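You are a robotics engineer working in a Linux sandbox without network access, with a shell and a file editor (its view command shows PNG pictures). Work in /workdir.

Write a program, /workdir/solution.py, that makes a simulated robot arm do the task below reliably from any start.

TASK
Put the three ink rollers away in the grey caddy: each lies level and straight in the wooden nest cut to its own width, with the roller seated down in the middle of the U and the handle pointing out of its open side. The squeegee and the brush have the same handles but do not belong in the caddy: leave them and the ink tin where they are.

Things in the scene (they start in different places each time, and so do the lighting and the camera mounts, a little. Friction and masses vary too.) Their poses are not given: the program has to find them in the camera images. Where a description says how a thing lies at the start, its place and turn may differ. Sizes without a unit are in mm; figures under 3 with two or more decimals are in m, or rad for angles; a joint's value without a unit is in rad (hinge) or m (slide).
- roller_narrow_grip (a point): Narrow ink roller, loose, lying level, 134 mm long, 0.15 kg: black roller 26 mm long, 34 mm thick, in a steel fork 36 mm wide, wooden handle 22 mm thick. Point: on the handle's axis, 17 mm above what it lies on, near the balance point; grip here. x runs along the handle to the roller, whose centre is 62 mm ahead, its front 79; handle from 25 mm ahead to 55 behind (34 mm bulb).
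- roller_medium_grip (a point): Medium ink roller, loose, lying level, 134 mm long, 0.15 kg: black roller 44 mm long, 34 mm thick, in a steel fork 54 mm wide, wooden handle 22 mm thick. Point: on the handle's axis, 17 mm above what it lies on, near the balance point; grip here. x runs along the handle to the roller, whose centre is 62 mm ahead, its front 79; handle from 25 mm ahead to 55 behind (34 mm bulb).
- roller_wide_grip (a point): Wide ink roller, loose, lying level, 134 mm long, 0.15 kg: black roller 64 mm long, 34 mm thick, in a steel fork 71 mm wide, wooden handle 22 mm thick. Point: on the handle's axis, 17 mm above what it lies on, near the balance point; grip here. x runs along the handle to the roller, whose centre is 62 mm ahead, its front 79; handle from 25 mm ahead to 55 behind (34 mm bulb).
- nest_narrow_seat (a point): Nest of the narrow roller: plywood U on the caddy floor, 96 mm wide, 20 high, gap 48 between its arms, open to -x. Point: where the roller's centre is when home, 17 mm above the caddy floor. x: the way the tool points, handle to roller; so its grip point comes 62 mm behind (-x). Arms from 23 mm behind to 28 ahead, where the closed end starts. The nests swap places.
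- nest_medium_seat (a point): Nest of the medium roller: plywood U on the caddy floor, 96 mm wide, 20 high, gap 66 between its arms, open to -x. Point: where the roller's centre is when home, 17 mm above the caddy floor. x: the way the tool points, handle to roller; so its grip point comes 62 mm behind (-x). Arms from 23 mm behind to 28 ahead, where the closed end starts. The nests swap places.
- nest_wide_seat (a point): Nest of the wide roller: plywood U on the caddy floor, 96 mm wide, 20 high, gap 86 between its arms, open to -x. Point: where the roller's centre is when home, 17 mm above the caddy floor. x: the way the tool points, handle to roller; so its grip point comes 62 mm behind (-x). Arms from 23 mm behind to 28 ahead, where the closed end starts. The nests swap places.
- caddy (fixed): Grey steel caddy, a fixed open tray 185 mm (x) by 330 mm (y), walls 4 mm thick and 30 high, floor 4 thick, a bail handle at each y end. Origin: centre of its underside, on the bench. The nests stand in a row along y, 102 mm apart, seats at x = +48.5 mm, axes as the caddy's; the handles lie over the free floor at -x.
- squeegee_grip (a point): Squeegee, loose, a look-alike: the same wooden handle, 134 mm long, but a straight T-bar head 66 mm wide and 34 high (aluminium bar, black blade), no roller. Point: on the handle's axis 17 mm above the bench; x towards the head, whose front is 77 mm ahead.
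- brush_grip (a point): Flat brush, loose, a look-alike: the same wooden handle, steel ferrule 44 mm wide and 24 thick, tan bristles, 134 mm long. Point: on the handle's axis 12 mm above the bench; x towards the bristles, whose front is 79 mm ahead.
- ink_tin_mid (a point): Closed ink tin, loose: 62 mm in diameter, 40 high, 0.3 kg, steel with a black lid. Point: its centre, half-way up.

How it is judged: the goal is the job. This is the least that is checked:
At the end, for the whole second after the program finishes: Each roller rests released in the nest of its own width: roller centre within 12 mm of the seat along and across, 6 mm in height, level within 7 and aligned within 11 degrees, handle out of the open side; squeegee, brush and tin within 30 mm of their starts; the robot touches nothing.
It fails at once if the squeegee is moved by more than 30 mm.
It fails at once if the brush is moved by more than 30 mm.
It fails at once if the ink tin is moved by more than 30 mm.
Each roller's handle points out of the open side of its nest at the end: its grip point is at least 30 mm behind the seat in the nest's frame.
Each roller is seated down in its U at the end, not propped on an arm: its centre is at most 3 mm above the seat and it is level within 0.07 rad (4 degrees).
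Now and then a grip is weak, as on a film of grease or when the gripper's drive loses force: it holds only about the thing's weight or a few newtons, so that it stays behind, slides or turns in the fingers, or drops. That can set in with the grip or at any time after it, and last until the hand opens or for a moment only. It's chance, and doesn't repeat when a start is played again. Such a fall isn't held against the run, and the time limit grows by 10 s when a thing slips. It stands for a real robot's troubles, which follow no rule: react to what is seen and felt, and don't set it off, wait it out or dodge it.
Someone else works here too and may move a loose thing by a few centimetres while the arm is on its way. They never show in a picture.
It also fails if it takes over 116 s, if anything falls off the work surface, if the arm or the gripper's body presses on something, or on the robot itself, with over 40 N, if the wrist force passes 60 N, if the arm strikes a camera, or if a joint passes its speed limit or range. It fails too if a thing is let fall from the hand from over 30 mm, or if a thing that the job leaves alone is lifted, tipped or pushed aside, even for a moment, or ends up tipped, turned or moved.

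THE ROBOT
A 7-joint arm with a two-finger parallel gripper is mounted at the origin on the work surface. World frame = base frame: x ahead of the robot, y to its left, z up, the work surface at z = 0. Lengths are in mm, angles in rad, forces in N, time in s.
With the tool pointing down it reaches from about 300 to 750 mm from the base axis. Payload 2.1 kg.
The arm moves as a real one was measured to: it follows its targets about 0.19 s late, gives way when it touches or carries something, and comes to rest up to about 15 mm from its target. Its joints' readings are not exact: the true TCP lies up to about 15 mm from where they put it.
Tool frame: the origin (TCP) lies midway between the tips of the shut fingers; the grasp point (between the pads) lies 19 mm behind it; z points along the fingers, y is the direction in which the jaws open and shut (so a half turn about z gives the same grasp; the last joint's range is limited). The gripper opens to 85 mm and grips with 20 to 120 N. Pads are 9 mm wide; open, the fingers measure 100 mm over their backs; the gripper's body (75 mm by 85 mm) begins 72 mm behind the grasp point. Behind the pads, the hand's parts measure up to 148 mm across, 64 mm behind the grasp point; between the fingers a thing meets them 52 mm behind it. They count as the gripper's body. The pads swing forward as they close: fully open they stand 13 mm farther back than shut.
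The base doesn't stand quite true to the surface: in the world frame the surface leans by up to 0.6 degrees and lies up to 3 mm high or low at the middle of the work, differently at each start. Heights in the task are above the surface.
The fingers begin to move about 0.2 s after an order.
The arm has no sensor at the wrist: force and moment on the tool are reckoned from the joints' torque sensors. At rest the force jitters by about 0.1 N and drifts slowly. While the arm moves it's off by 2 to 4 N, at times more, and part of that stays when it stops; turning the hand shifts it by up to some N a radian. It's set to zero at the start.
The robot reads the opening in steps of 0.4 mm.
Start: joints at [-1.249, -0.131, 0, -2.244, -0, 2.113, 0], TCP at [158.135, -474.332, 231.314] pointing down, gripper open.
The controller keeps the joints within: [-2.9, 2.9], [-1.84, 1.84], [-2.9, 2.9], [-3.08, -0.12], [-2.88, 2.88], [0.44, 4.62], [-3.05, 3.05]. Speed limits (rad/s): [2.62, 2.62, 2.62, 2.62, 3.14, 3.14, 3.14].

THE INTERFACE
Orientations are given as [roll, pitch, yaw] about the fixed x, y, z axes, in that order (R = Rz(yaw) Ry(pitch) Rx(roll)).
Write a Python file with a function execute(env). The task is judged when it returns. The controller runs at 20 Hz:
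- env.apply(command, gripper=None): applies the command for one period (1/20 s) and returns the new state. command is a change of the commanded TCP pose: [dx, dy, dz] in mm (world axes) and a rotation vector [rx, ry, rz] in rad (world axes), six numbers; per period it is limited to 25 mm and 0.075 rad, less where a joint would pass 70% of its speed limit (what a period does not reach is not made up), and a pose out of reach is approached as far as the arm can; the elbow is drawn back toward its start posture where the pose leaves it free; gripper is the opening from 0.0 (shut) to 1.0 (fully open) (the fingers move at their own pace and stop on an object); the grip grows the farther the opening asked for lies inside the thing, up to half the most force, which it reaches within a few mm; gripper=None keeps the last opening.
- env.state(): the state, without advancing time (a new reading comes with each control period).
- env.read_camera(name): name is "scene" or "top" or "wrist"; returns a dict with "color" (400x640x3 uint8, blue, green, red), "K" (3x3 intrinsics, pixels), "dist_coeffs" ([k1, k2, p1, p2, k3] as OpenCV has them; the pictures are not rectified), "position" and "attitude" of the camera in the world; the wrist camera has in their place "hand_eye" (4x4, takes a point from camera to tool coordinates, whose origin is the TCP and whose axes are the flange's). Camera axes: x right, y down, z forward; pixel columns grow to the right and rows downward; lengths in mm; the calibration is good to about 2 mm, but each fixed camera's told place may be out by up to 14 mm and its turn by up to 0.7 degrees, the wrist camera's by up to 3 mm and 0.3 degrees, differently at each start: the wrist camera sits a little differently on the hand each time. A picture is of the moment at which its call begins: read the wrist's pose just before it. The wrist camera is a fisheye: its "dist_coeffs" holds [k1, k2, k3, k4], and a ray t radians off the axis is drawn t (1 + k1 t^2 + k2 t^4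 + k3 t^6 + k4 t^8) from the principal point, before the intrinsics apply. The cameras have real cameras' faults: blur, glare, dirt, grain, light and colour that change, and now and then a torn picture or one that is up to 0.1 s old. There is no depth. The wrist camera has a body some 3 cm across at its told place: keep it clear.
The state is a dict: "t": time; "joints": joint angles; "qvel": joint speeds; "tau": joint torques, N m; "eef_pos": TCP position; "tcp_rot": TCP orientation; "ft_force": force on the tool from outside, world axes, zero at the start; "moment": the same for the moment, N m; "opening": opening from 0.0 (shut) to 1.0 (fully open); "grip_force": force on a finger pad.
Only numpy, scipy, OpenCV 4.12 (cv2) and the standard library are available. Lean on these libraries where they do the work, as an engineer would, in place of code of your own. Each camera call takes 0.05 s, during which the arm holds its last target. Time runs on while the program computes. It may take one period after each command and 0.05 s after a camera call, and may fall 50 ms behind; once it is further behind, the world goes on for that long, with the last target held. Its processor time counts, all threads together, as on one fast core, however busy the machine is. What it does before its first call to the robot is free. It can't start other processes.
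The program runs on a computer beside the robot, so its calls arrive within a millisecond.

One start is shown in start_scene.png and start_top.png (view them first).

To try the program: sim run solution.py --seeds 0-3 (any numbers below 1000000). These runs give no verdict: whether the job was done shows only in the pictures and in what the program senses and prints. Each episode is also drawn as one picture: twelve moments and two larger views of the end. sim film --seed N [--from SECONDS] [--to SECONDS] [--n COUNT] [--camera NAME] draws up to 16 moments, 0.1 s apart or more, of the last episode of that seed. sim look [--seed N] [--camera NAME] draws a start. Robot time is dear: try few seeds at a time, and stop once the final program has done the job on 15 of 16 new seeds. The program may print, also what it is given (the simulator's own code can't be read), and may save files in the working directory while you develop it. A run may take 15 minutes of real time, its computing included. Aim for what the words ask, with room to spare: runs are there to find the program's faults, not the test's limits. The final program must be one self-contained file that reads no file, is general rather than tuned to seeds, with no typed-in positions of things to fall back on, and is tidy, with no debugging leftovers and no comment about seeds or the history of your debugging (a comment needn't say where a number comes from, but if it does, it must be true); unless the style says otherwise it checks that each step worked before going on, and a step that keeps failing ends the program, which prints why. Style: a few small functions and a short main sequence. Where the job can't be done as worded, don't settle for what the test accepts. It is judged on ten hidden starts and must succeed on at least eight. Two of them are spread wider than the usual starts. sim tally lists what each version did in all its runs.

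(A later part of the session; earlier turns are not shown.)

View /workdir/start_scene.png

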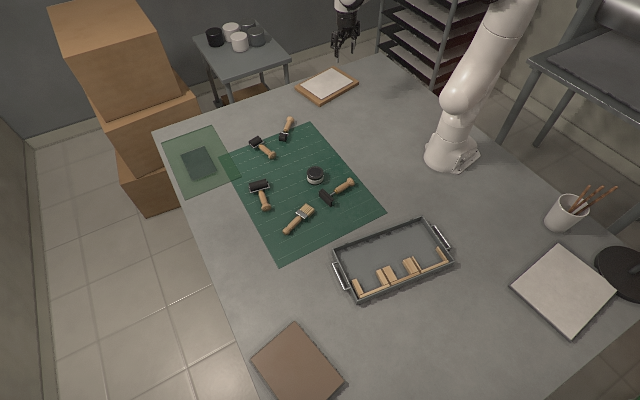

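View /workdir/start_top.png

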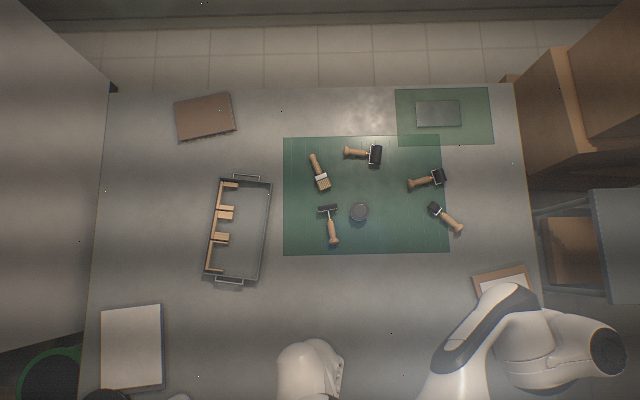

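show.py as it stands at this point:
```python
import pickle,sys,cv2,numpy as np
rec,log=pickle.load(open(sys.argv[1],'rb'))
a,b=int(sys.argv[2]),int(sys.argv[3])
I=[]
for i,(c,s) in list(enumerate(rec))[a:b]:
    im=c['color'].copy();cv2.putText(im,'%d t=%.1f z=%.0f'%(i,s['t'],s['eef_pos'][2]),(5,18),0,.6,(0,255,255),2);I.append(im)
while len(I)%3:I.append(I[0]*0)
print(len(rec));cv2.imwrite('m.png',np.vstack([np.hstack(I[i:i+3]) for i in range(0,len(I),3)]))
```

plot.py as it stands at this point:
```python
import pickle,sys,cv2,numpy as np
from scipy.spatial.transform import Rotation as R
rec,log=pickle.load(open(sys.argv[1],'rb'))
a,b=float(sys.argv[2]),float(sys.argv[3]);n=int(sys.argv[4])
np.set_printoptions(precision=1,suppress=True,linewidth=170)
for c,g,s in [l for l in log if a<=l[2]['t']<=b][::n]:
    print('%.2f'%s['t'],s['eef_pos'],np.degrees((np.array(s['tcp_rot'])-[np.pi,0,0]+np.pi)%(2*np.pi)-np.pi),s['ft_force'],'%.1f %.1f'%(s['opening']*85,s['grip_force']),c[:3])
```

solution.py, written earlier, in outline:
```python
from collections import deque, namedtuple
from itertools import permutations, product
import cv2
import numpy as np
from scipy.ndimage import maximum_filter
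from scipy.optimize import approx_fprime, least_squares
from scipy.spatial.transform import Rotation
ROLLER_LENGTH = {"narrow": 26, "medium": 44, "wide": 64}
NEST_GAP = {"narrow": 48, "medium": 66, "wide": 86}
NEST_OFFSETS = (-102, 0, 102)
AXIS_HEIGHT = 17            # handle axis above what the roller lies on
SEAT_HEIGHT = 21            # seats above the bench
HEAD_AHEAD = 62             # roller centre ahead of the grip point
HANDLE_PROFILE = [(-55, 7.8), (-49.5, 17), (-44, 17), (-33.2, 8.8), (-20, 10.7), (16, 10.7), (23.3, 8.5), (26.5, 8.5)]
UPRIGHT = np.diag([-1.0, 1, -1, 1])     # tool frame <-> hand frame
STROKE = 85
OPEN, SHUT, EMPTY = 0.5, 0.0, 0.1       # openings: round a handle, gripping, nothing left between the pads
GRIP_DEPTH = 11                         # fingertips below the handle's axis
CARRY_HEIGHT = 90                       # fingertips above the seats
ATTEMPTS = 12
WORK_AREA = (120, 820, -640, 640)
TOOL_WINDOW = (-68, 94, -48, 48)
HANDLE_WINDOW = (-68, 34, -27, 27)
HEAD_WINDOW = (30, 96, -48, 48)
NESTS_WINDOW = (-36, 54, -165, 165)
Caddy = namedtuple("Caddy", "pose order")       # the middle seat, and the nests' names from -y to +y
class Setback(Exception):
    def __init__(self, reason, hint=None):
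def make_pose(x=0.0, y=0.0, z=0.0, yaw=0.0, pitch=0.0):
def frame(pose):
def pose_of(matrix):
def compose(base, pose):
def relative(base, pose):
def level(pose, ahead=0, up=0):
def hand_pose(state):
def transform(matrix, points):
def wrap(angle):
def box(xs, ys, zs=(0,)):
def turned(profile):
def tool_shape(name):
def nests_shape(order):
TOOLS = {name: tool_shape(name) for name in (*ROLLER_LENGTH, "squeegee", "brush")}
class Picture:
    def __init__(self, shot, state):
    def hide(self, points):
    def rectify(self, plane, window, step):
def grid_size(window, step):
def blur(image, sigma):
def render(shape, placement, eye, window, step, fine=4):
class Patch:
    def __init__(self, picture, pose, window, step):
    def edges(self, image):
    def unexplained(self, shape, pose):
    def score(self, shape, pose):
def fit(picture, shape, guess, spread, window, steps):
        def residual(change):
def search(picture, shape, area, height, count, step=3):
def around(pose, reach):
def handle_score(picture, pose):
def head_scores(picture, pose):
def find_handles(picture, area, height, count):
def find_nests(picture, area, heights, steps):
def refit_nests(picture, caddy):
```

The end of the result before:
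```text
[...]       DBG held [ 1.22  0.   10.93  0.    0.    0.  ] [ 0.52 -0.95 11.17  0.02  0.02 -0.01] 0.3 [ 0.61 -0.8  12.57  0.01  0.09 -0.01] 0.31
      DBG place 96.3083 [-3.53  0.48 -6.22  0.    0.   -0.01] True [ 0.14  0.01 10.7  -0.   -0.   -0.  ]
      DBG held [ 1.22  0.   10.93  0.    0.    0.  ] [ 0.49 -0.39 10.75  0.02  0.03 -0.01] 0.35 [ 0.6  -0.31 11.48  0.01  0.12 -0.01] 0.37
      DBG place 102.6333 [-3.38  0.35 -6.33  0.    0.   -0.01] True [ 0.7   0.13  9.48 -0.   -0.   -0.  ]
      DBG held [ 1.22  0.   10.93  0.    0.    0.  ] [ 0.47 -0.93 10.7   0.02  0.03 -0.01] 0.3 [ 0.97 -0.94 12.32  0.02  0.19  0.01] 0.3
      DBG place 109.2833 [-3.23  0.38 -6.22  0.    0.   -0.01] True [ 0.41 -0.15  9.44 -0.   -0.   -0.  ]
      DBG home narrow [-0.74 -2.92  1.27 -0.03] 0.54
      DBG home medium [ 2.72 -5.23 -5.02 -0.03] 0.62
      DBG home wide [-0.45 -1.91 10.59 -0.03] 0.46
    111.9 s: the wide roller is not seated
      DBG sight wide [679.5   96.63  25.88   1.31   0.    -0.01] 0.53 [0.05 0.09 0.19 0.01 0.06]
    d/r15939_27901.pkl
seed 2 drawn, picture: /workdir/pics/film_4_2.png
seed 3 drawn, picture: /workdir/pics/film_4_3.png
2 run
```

```bash
cd /workdir; python3 show.py d/r15939_27901.pkl 2 20
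```

View /workdir/m.png

View /workdir/pics/film_4_2.png

```text
35
```

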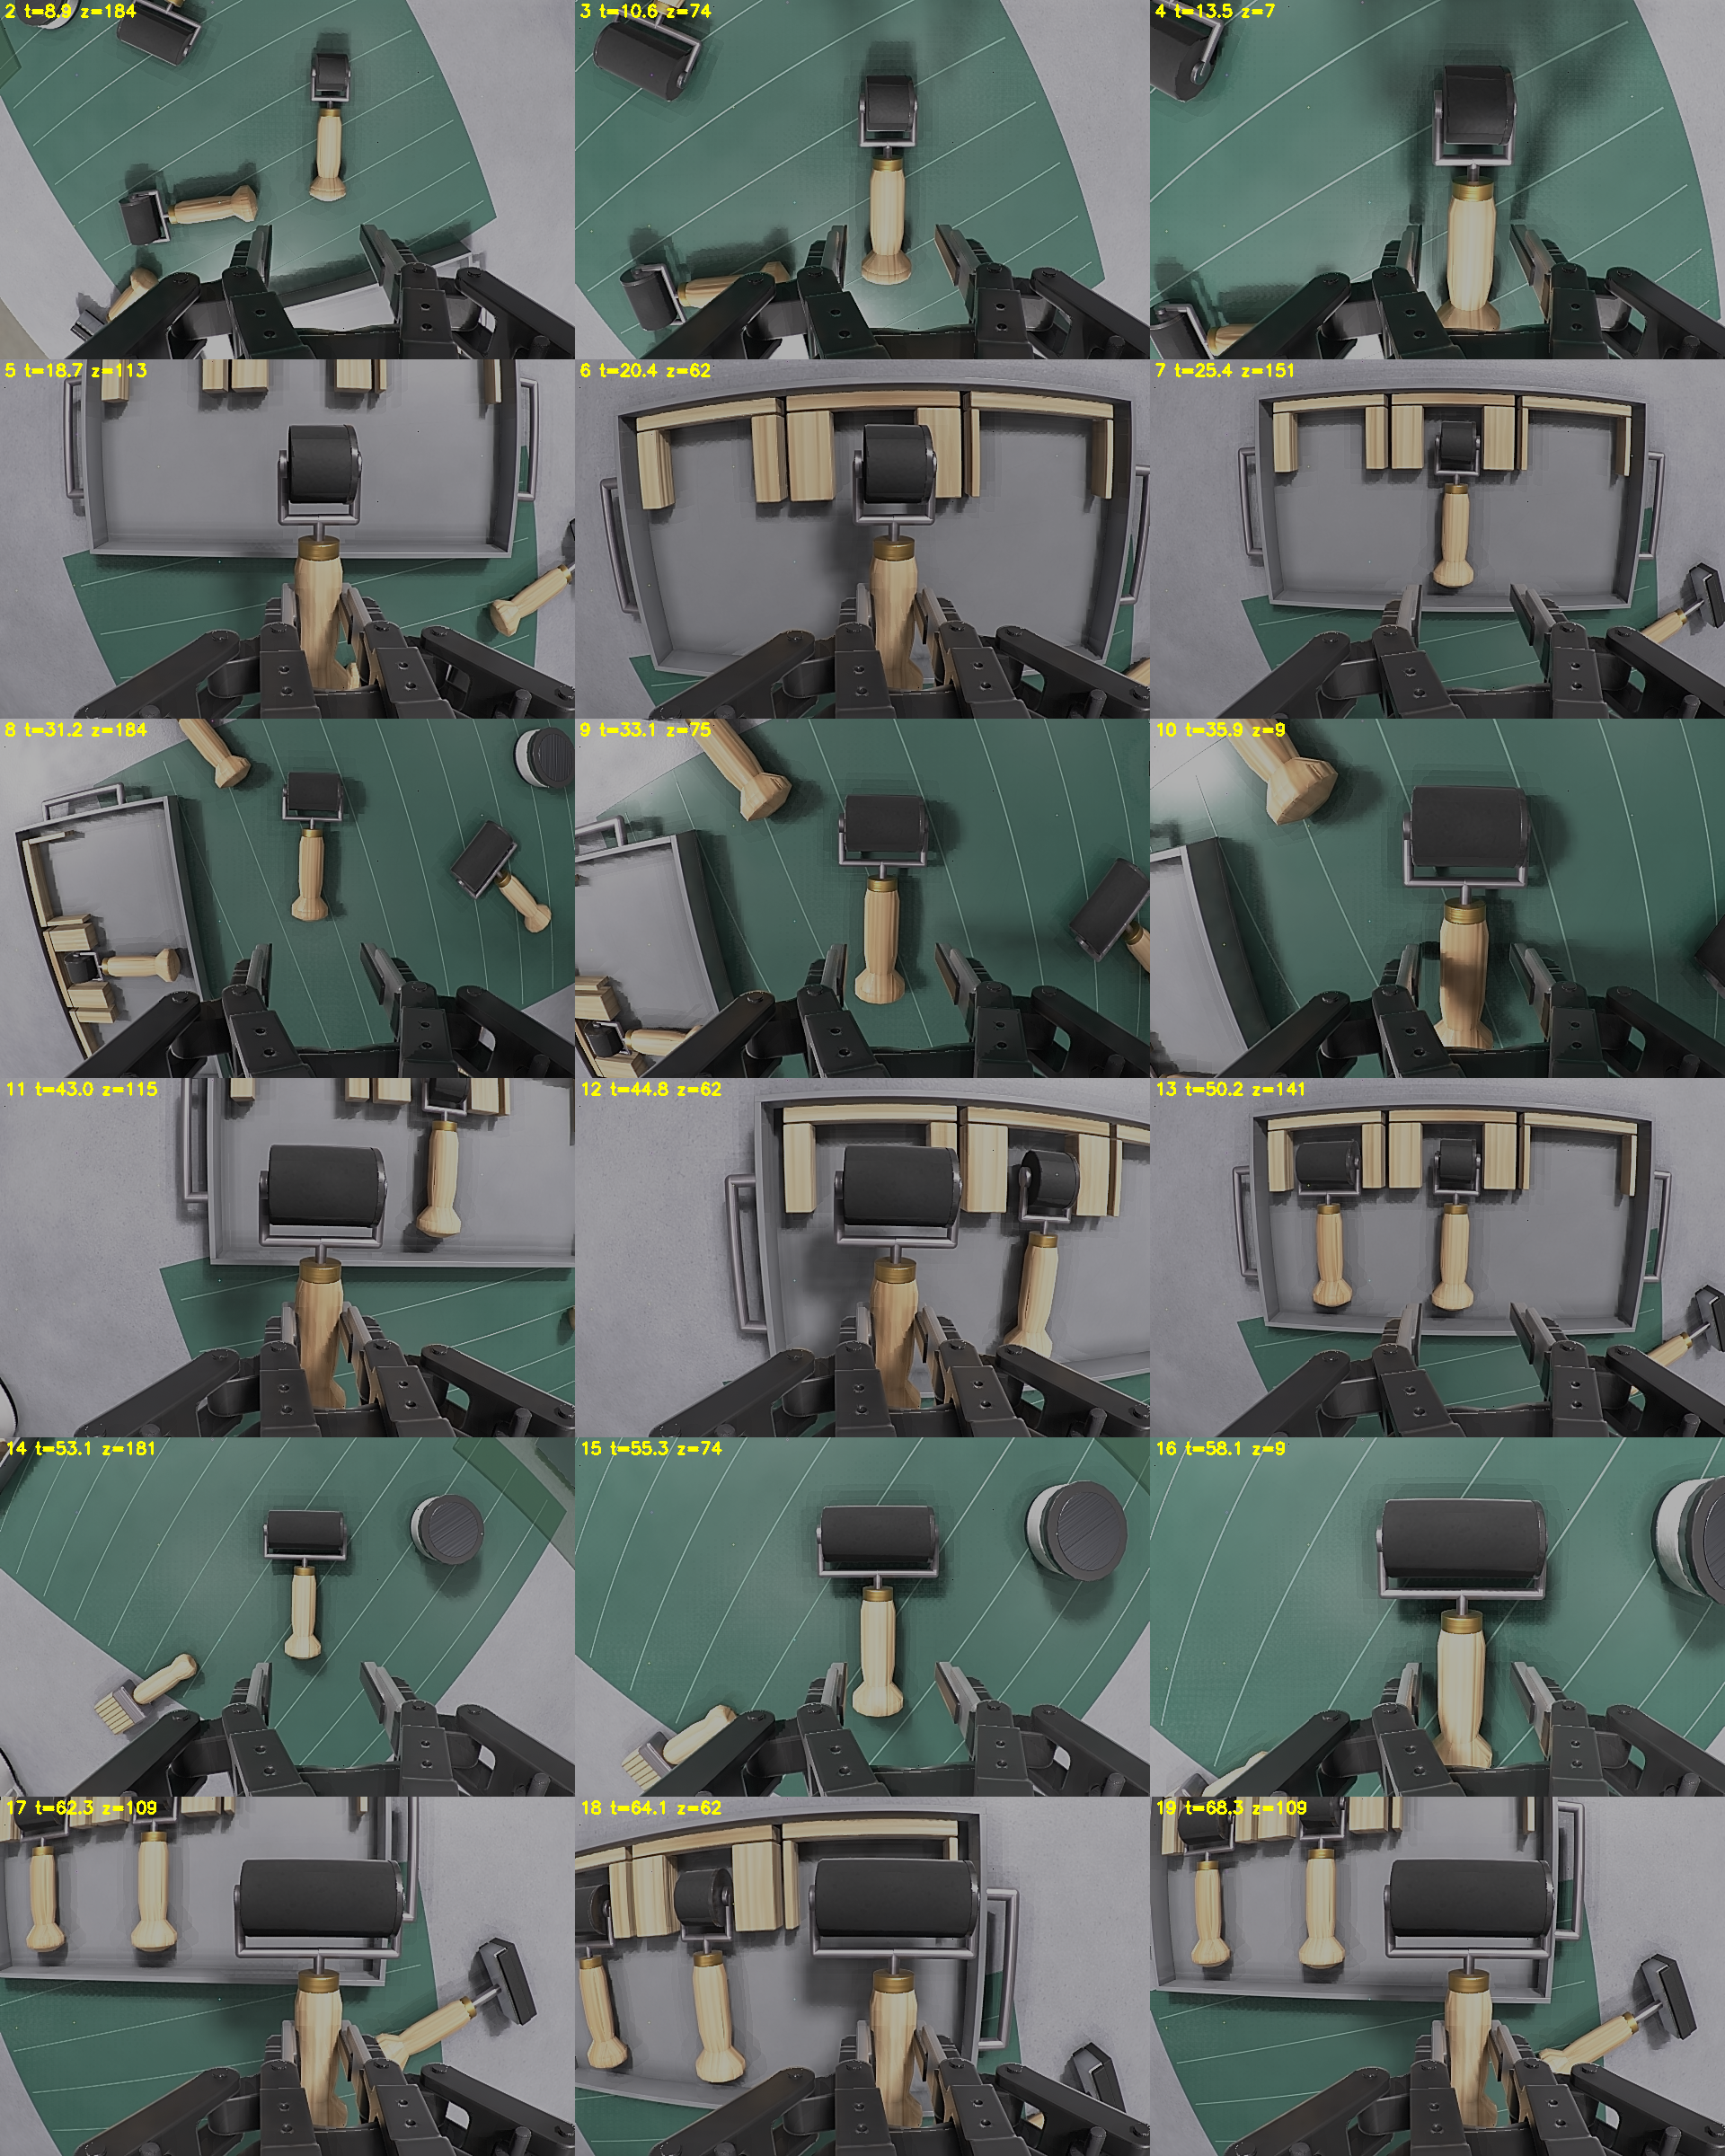

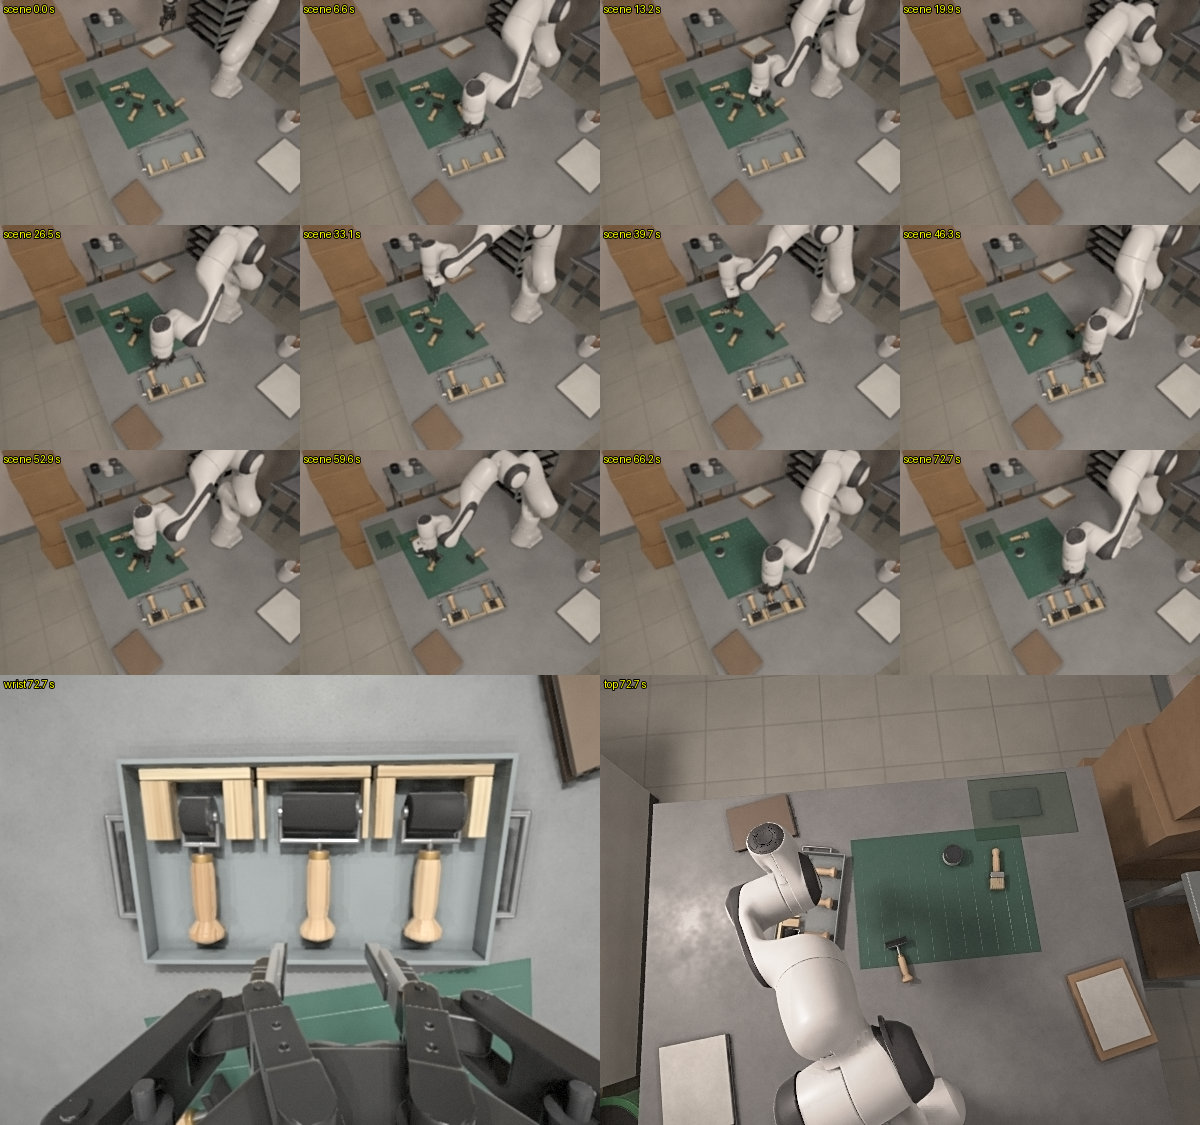

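```bash
cd /workdir; python3 plot.py d/r15863_27662.pkl 64.3 70.2 2; cat > ov.py <<'E'
from solution import *
def overlay(p,img,shape,q,win=TOOL_WINDOW,st=0.25):
    f=p.features;p.features=img; pl=frame(level(q));im,cl=p.rectify(pl,win,st);p.features=f
    im=np.clip(im*(0.9+0.4*cl[...,None]),0,255).astype('u1')
    r=render(shape,np.linalg.inv(pl)@frame(q),(np.linalg.inv(pl)@p.camera)[:3,3],win,st,1)
    for m,col in list(enumerate([(0,0,255),(255,255,0),(255,0,255),(0,255,0)][:r.shape[2]]))[::-1]:
        cs,_=cv2.findContours((r[...,m]>.5).astype('u1'),cv2.RETR_LIST,cv2.CHAIN_APPROX_NONE);cv2.drawContours(im,cs,-1,col,1)
    return im
E
cat > t6.py <<'E'
from ov import *
import pickle
np.set_printoptions(precision=3,suppress=True,linewidth=170)
O=[]
for f,c,I in (('d/r15863_27662.pkl',Caddy(make_pose(576.5,272.7,23.4,1.4),('medium','wide','narrow')),[(1,0),(6,'medium'),(18,'wide')]),('d/r15939_27901.pkl',Caddy(make_pose(595,186,23.5,1.34),('wide','narrow','medium')),[(1,0),(18,'wide')])):
  rec,_=pickle.load(open(f,'rb'))
  for i,n in I:
    p=Picture(*rec[i])
    if n:
        for m,part in TOOLS[n]:p.hide(transform(frame(make_pose(0,-1,11)), part * [1.05, 1.15, 1]))
    s=refit_nests(p,c);print(s.pose)
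    O.append(np.rot90(overlay(p,rec[i][0]['color'],nests_shape(c.order),s.pose,NESTS_WINDOW,.2)))
cv2.imwrite('m.png',np.vstack(O))
E
python3 t6.py
```

View /workdir/m.png

```text
64.61 [553.2 138.5 116. ] [   0.2   -0.5 -100.1] [ 0.  -2.8 -1.7] 18.1 59.2 [ 0.   1.3 -0.6]
64.71 [553.2 138.7 116. ] [   0.2   -0.5 -100.1] [ 0.1 -2.9 -1.4] 18.1 59.2 [ 0.5  3.8 -2.5]
64.81 [553.  140.5 115.7] [   0.3   -0.4 -100.1] [ 0.4 -3.5 -1.3] 18.1 59.2 [ 0.8  5.7 -4. ]
64.91 [552.3 146.  114.6] [   0.4   -0.2 -100.2] [-0.1 -3.  -1. ] 18.1 59.2 [ 1.1  6.7 -5. ]
65.01 [551.5 155.5 110.4] [   0.5   -0.  -100.2] [-0.3 -2.  -1.3] 18.1 59.2 [ 1.4  6.8 -5.5]
65.11 [550.  167.9 102. ] [   0.6    0.1 -100.1] [-0.8 -1.4 -1.5] 18.1 59.2 [ 1.6  6.1 -5.1]
65.21 [549.  181.5  91. ] [   0.4    0.2 -100.1] [-0.9 -0.4 -2.2] 18.1 59.2 [ 1.7  4.5 -3.8]
65.31 [550.  194.2  80.1] [   0.2    0.2 -100.1] [-1.9 -0.8 -1.2] 18.1 59.2 [ 1.5  2.1 -1.8]
65.41 [552.7 203.9  70.9] [   0.     0.1 -100.1] [-1.4 -0.6 -1.7] 18.1 59.2 [ 2.6 -0.4  0.2]
65.51 [556.6 209.   65. ] [  -0.1    0.1 -100.2] [-1.7 -1.5 -2.2] 18.1 59.2 [ 0.9 -0.2  0.6]
65.61 [561.8 210.7  63. ] [   0.     0.1 -100.2] [-0.8 -1.2 -2.3] 18.1 59.2 [0. 0. 0.]
65.71 [565.8 211.7  63.5] [   0.3    0.2 -100.3] [-0.9 -1.  -2.8] 18.1 59.2 [0. 0. 0.]
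65.81 [567.8 212.3  64.6] [   0.4    0.3 -100.3] [-1.7 -1.2 -3.3] 18.1 59.2 [0. 0. 0.]
65.91 [568.5 212.5  65.2] [   0.5    0.4 -100.3] [-1.7 -1.  -3.5] 18.1 59.2 [0. 0. 0.]
66.24 [568.6 212.6  65.3] [   0.5    0.4 -100.3] [-1.4 -0.9 -3.8] 18.1 59.2 [-0.9 -0.  -0. ]
66.34 [568.6 212.6  65.3] [   0.5    0.4 -100.3] [-1.4 -0.9 -3.8] 18.1 59.2 [-0.8  0.4 -0. ]
66.44 [568.6 212.6  65.3] [   0.5    0.4 -100.3] [-1.5 -1.  -3.7] 18.1 59.2 [-0.6  0.1 -0. ]
66.54 [568.6 212.6  65.3] [   0.5    0.4 -100.3] [-1.5 -1.  -3.6] 18.1 59.2 [-1.  -0.  -1.5]
66.64 [568.4 212.5  64.8] [   0.5    0.4 -100.3] [-0.9 -0.6 -3.6] 18.1 59.2 [-0.9  0.1 -1.7]
66.74 [567.6 212.4  63.1] [   0.3    0.3 -100.3] [-1.  -1.  -2.8] 18.1 59.2 [-0.7  0.2 -1.8]
66.84 [566.2 212.4  60.2] [   0.1    0.2 -100.2] [-1.3 -0.4 -2. ] 18.1 59.2 [-0.5  0.1 -1.7]
66.94 [564.4 212.6  56.7] [  -0.2    0.  -100.1] [-0.7  0.1 -2. ] 18.1 59.2 [-0.2  0.  -1.6]
67.04 [562.5 212.6  53.1] [  -0.5   -0.2 -100.1] [-0.6 -0.2 -1.9] 18.1 59.2 [ 0.2  0.  -1.4]
67.14 [561.3 212.5  50. ] [  -0.7   -0.3 -100.1] [-0.4 -0.5 -1.9] 18.1 59.2 [ 0.4  0.1 -1.5]
67.24 [561.5 212.6  47.2] [  -0.6   -0.2 -100.1] [ 0.1 -0.8 -1.3] 18.1 59.2 [ 0.2  0.1 -1.5]
67.34 [562.  212.7  44.4] [  -0.4   -0.1 -100.1] [ 1.2 -0.6 -1.3] 18.1 59.2 [-0.   0.  -1.6]
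67.44 [562.2 212.8  41.4] [  -0.3    0.  -100.1] [-0.6 -1.2 -1.7] 18.1 59.2 [ 0.   0.  -1.6]
67.54 [562.1 212.9  38.2] [  -0.2    0.  -100.1] [-1.3 -1.6 -1.1] 18.1 59.2 [ 0.1  0.  -1.5]
67.64 [562.  213.1  35.1] [  -0.2    0.  -100. ] [-0.2 -1.4 -1.3] 18.1 59.2 [ 0.1 -0.  -1.5]
67.74 [562.  213.3  32.1] [  -0.1    0.1 -100. ] [-0.6 -0.8 -0.4] 18.1 59.2 [ 0.1 -0.1 -1.5]
67.84 [562.1 213.4  29.1] [  -0.1    0.1 -100. ] [-0.9 -0.8 -0.4] 18.1 59.2 [ 0.1 -0.1 -1.5]
67.94 [562.2 213.4  26.1] [  -0.1    0.1 -100. ] [-0.5 -1.  -0.7] 18.1 59.2 [ 0.1 -0.1 -1.5]
68.04 [562.2 213.4  23.1] [  -0.1    0.1 -100. ] [-0.3 -0.3 -1.4] 18.1 59.2 [ 0.1 -0.1 -1.5]
68.14 [562.1 213.4  20.1] [  -0.1    0.1 -100. ] [-0.1 -1.  -1. ] 18.1 59.2 [ 0.1 -0.1 -1.5]
68.24 [562.1 213.4  17.1] [  -0.1    0.1 -100. ] [-0.6 -1.5 -0.5] 18.1 59.3 [ 0.1 -0.  -1.5]
68.34 [562.8 213.6  16.4] [   0.1    0.2 -100. ] [-0.8 -1.8  2.1] 18.1 59.5 [-0.  -0.1 -1.8]
68.44 [563.2 213.8  16.3] [   0.2    0.2 -100. ] [-1.1 -1.6  3.8] 18.1 59.7 [-0.2 -0.1 -2.6]
68.54 [563.6 213.9  16.2] [   0.2    0.2 -100. ] [-1.5 -2.1  6.6] 18.1 60.0 [-0.2 -0.1 -3. ]
68.64 [564.  214.   16.1] [   0.3    0.3 -100. ] [-1.7 -1.8  7.8] 18.1 60.1 [0. 0. 0.]
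68.74 [564.1 214.   16.3] [   0.3    0.3 -100. ] [-1.4 -1.5  5.3] 18.1 59.9 [0. 0. 0.]
68.84 [564.1 214.   16.3] [   0.3    0.3 -100. ] [-1.5 -1.5  5.2] 18.1 59.9 [0. 0. 0.]
68.94 [563.7 213.8  15.5] [   0.2    0.2 -100. ] [ 0.1 -1.5  0.2] 31.5 0.0 [0. 0. 0.]
69.04 [563.2 213.7  14.6] [   0.2    0.2 -100. ] [ 0.4 -1.7 -0.2] 42.6 0.0 [0. 0. 0.]
69.14 [563.  213.6  14.2] [   0.1    0.2 -100. ] [ 0.5 -1.8  0. ] 42.6 0.0 [0. 0. 0.]
69.24 [563.  213.6  14.1] [  0.1   0.2 -99.9] [ 0.4 -1.6 -0.1] 42.6 0.0 [-0.1 -0.1  2.9]
69.34 [563.  213.5  14.1] [  0.1   0.2 -99.9] [ 0.3 -1.7 -0.1] 42.6 0.0 [-0.  -0.1  5.5]
69.44 [563.5 213.7  15. ] [  0.2   0.2 -99.9] [-0.4 -1.3 -1.4] 42.6 0.0 [-0.1 -0.1  7.3]
69.54 [566.  214.7  20.4] [  0.6   0.4 -99.9] [-0.7 -1.3 -2.5] 42.6 0.0 [-0.2 -0.1  7.9]
69.64 [567.9 215.5  31.2] [  0.9   0.6 -99.9] [-1.8 -0.9 -1.5] 42.6 0.0 [-0.6 -0.3  7.2]
69.74 [568.5 215.9  46.5] [  0.8   0.6 -99.9] [-0.3 -1.2 -0.9] 42.6 0.0 [-0.6 -0.3  5. ]
69.84 [568.3 215.9  63.2] [  0.7   0.5 -99.9] [-0.2 -1.3 -0.7] 42.6 0.0 [-0.6 -0.3  1.3]
69.94 [567.5 215.7  76.9] [  0.7   0.5 -99.9] [-1.4 -1.2 -0.1] 42.6 0.0 [-0.5 -0.7  2.6]
70.04 [566.6 215.4  84.9] [  0.7   0.5 -99.9] [-0.7 -1.2 -0.5] 42.6 0.0 [-0.3 -1.2  5.1]
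70.14 [565.1 214.8  89.4] [  0.5   0.4 -99.9] [-0.7 -1.1 -1.4] 42.6 0.0 [-0.2 -1.4  6.9]
[576.085 272.883  24.454   1.396   0.      0.002]
[570.926 272.593  19.932   1.399   0.      0.01 ]
[574.071 274.81   26.004   1.4     0.     -0.002]
[595.021 185.53   22.66    1.333   0.001  -0.001]
[592.035 185.685  19.882   1.335   0.     -0.005]
```

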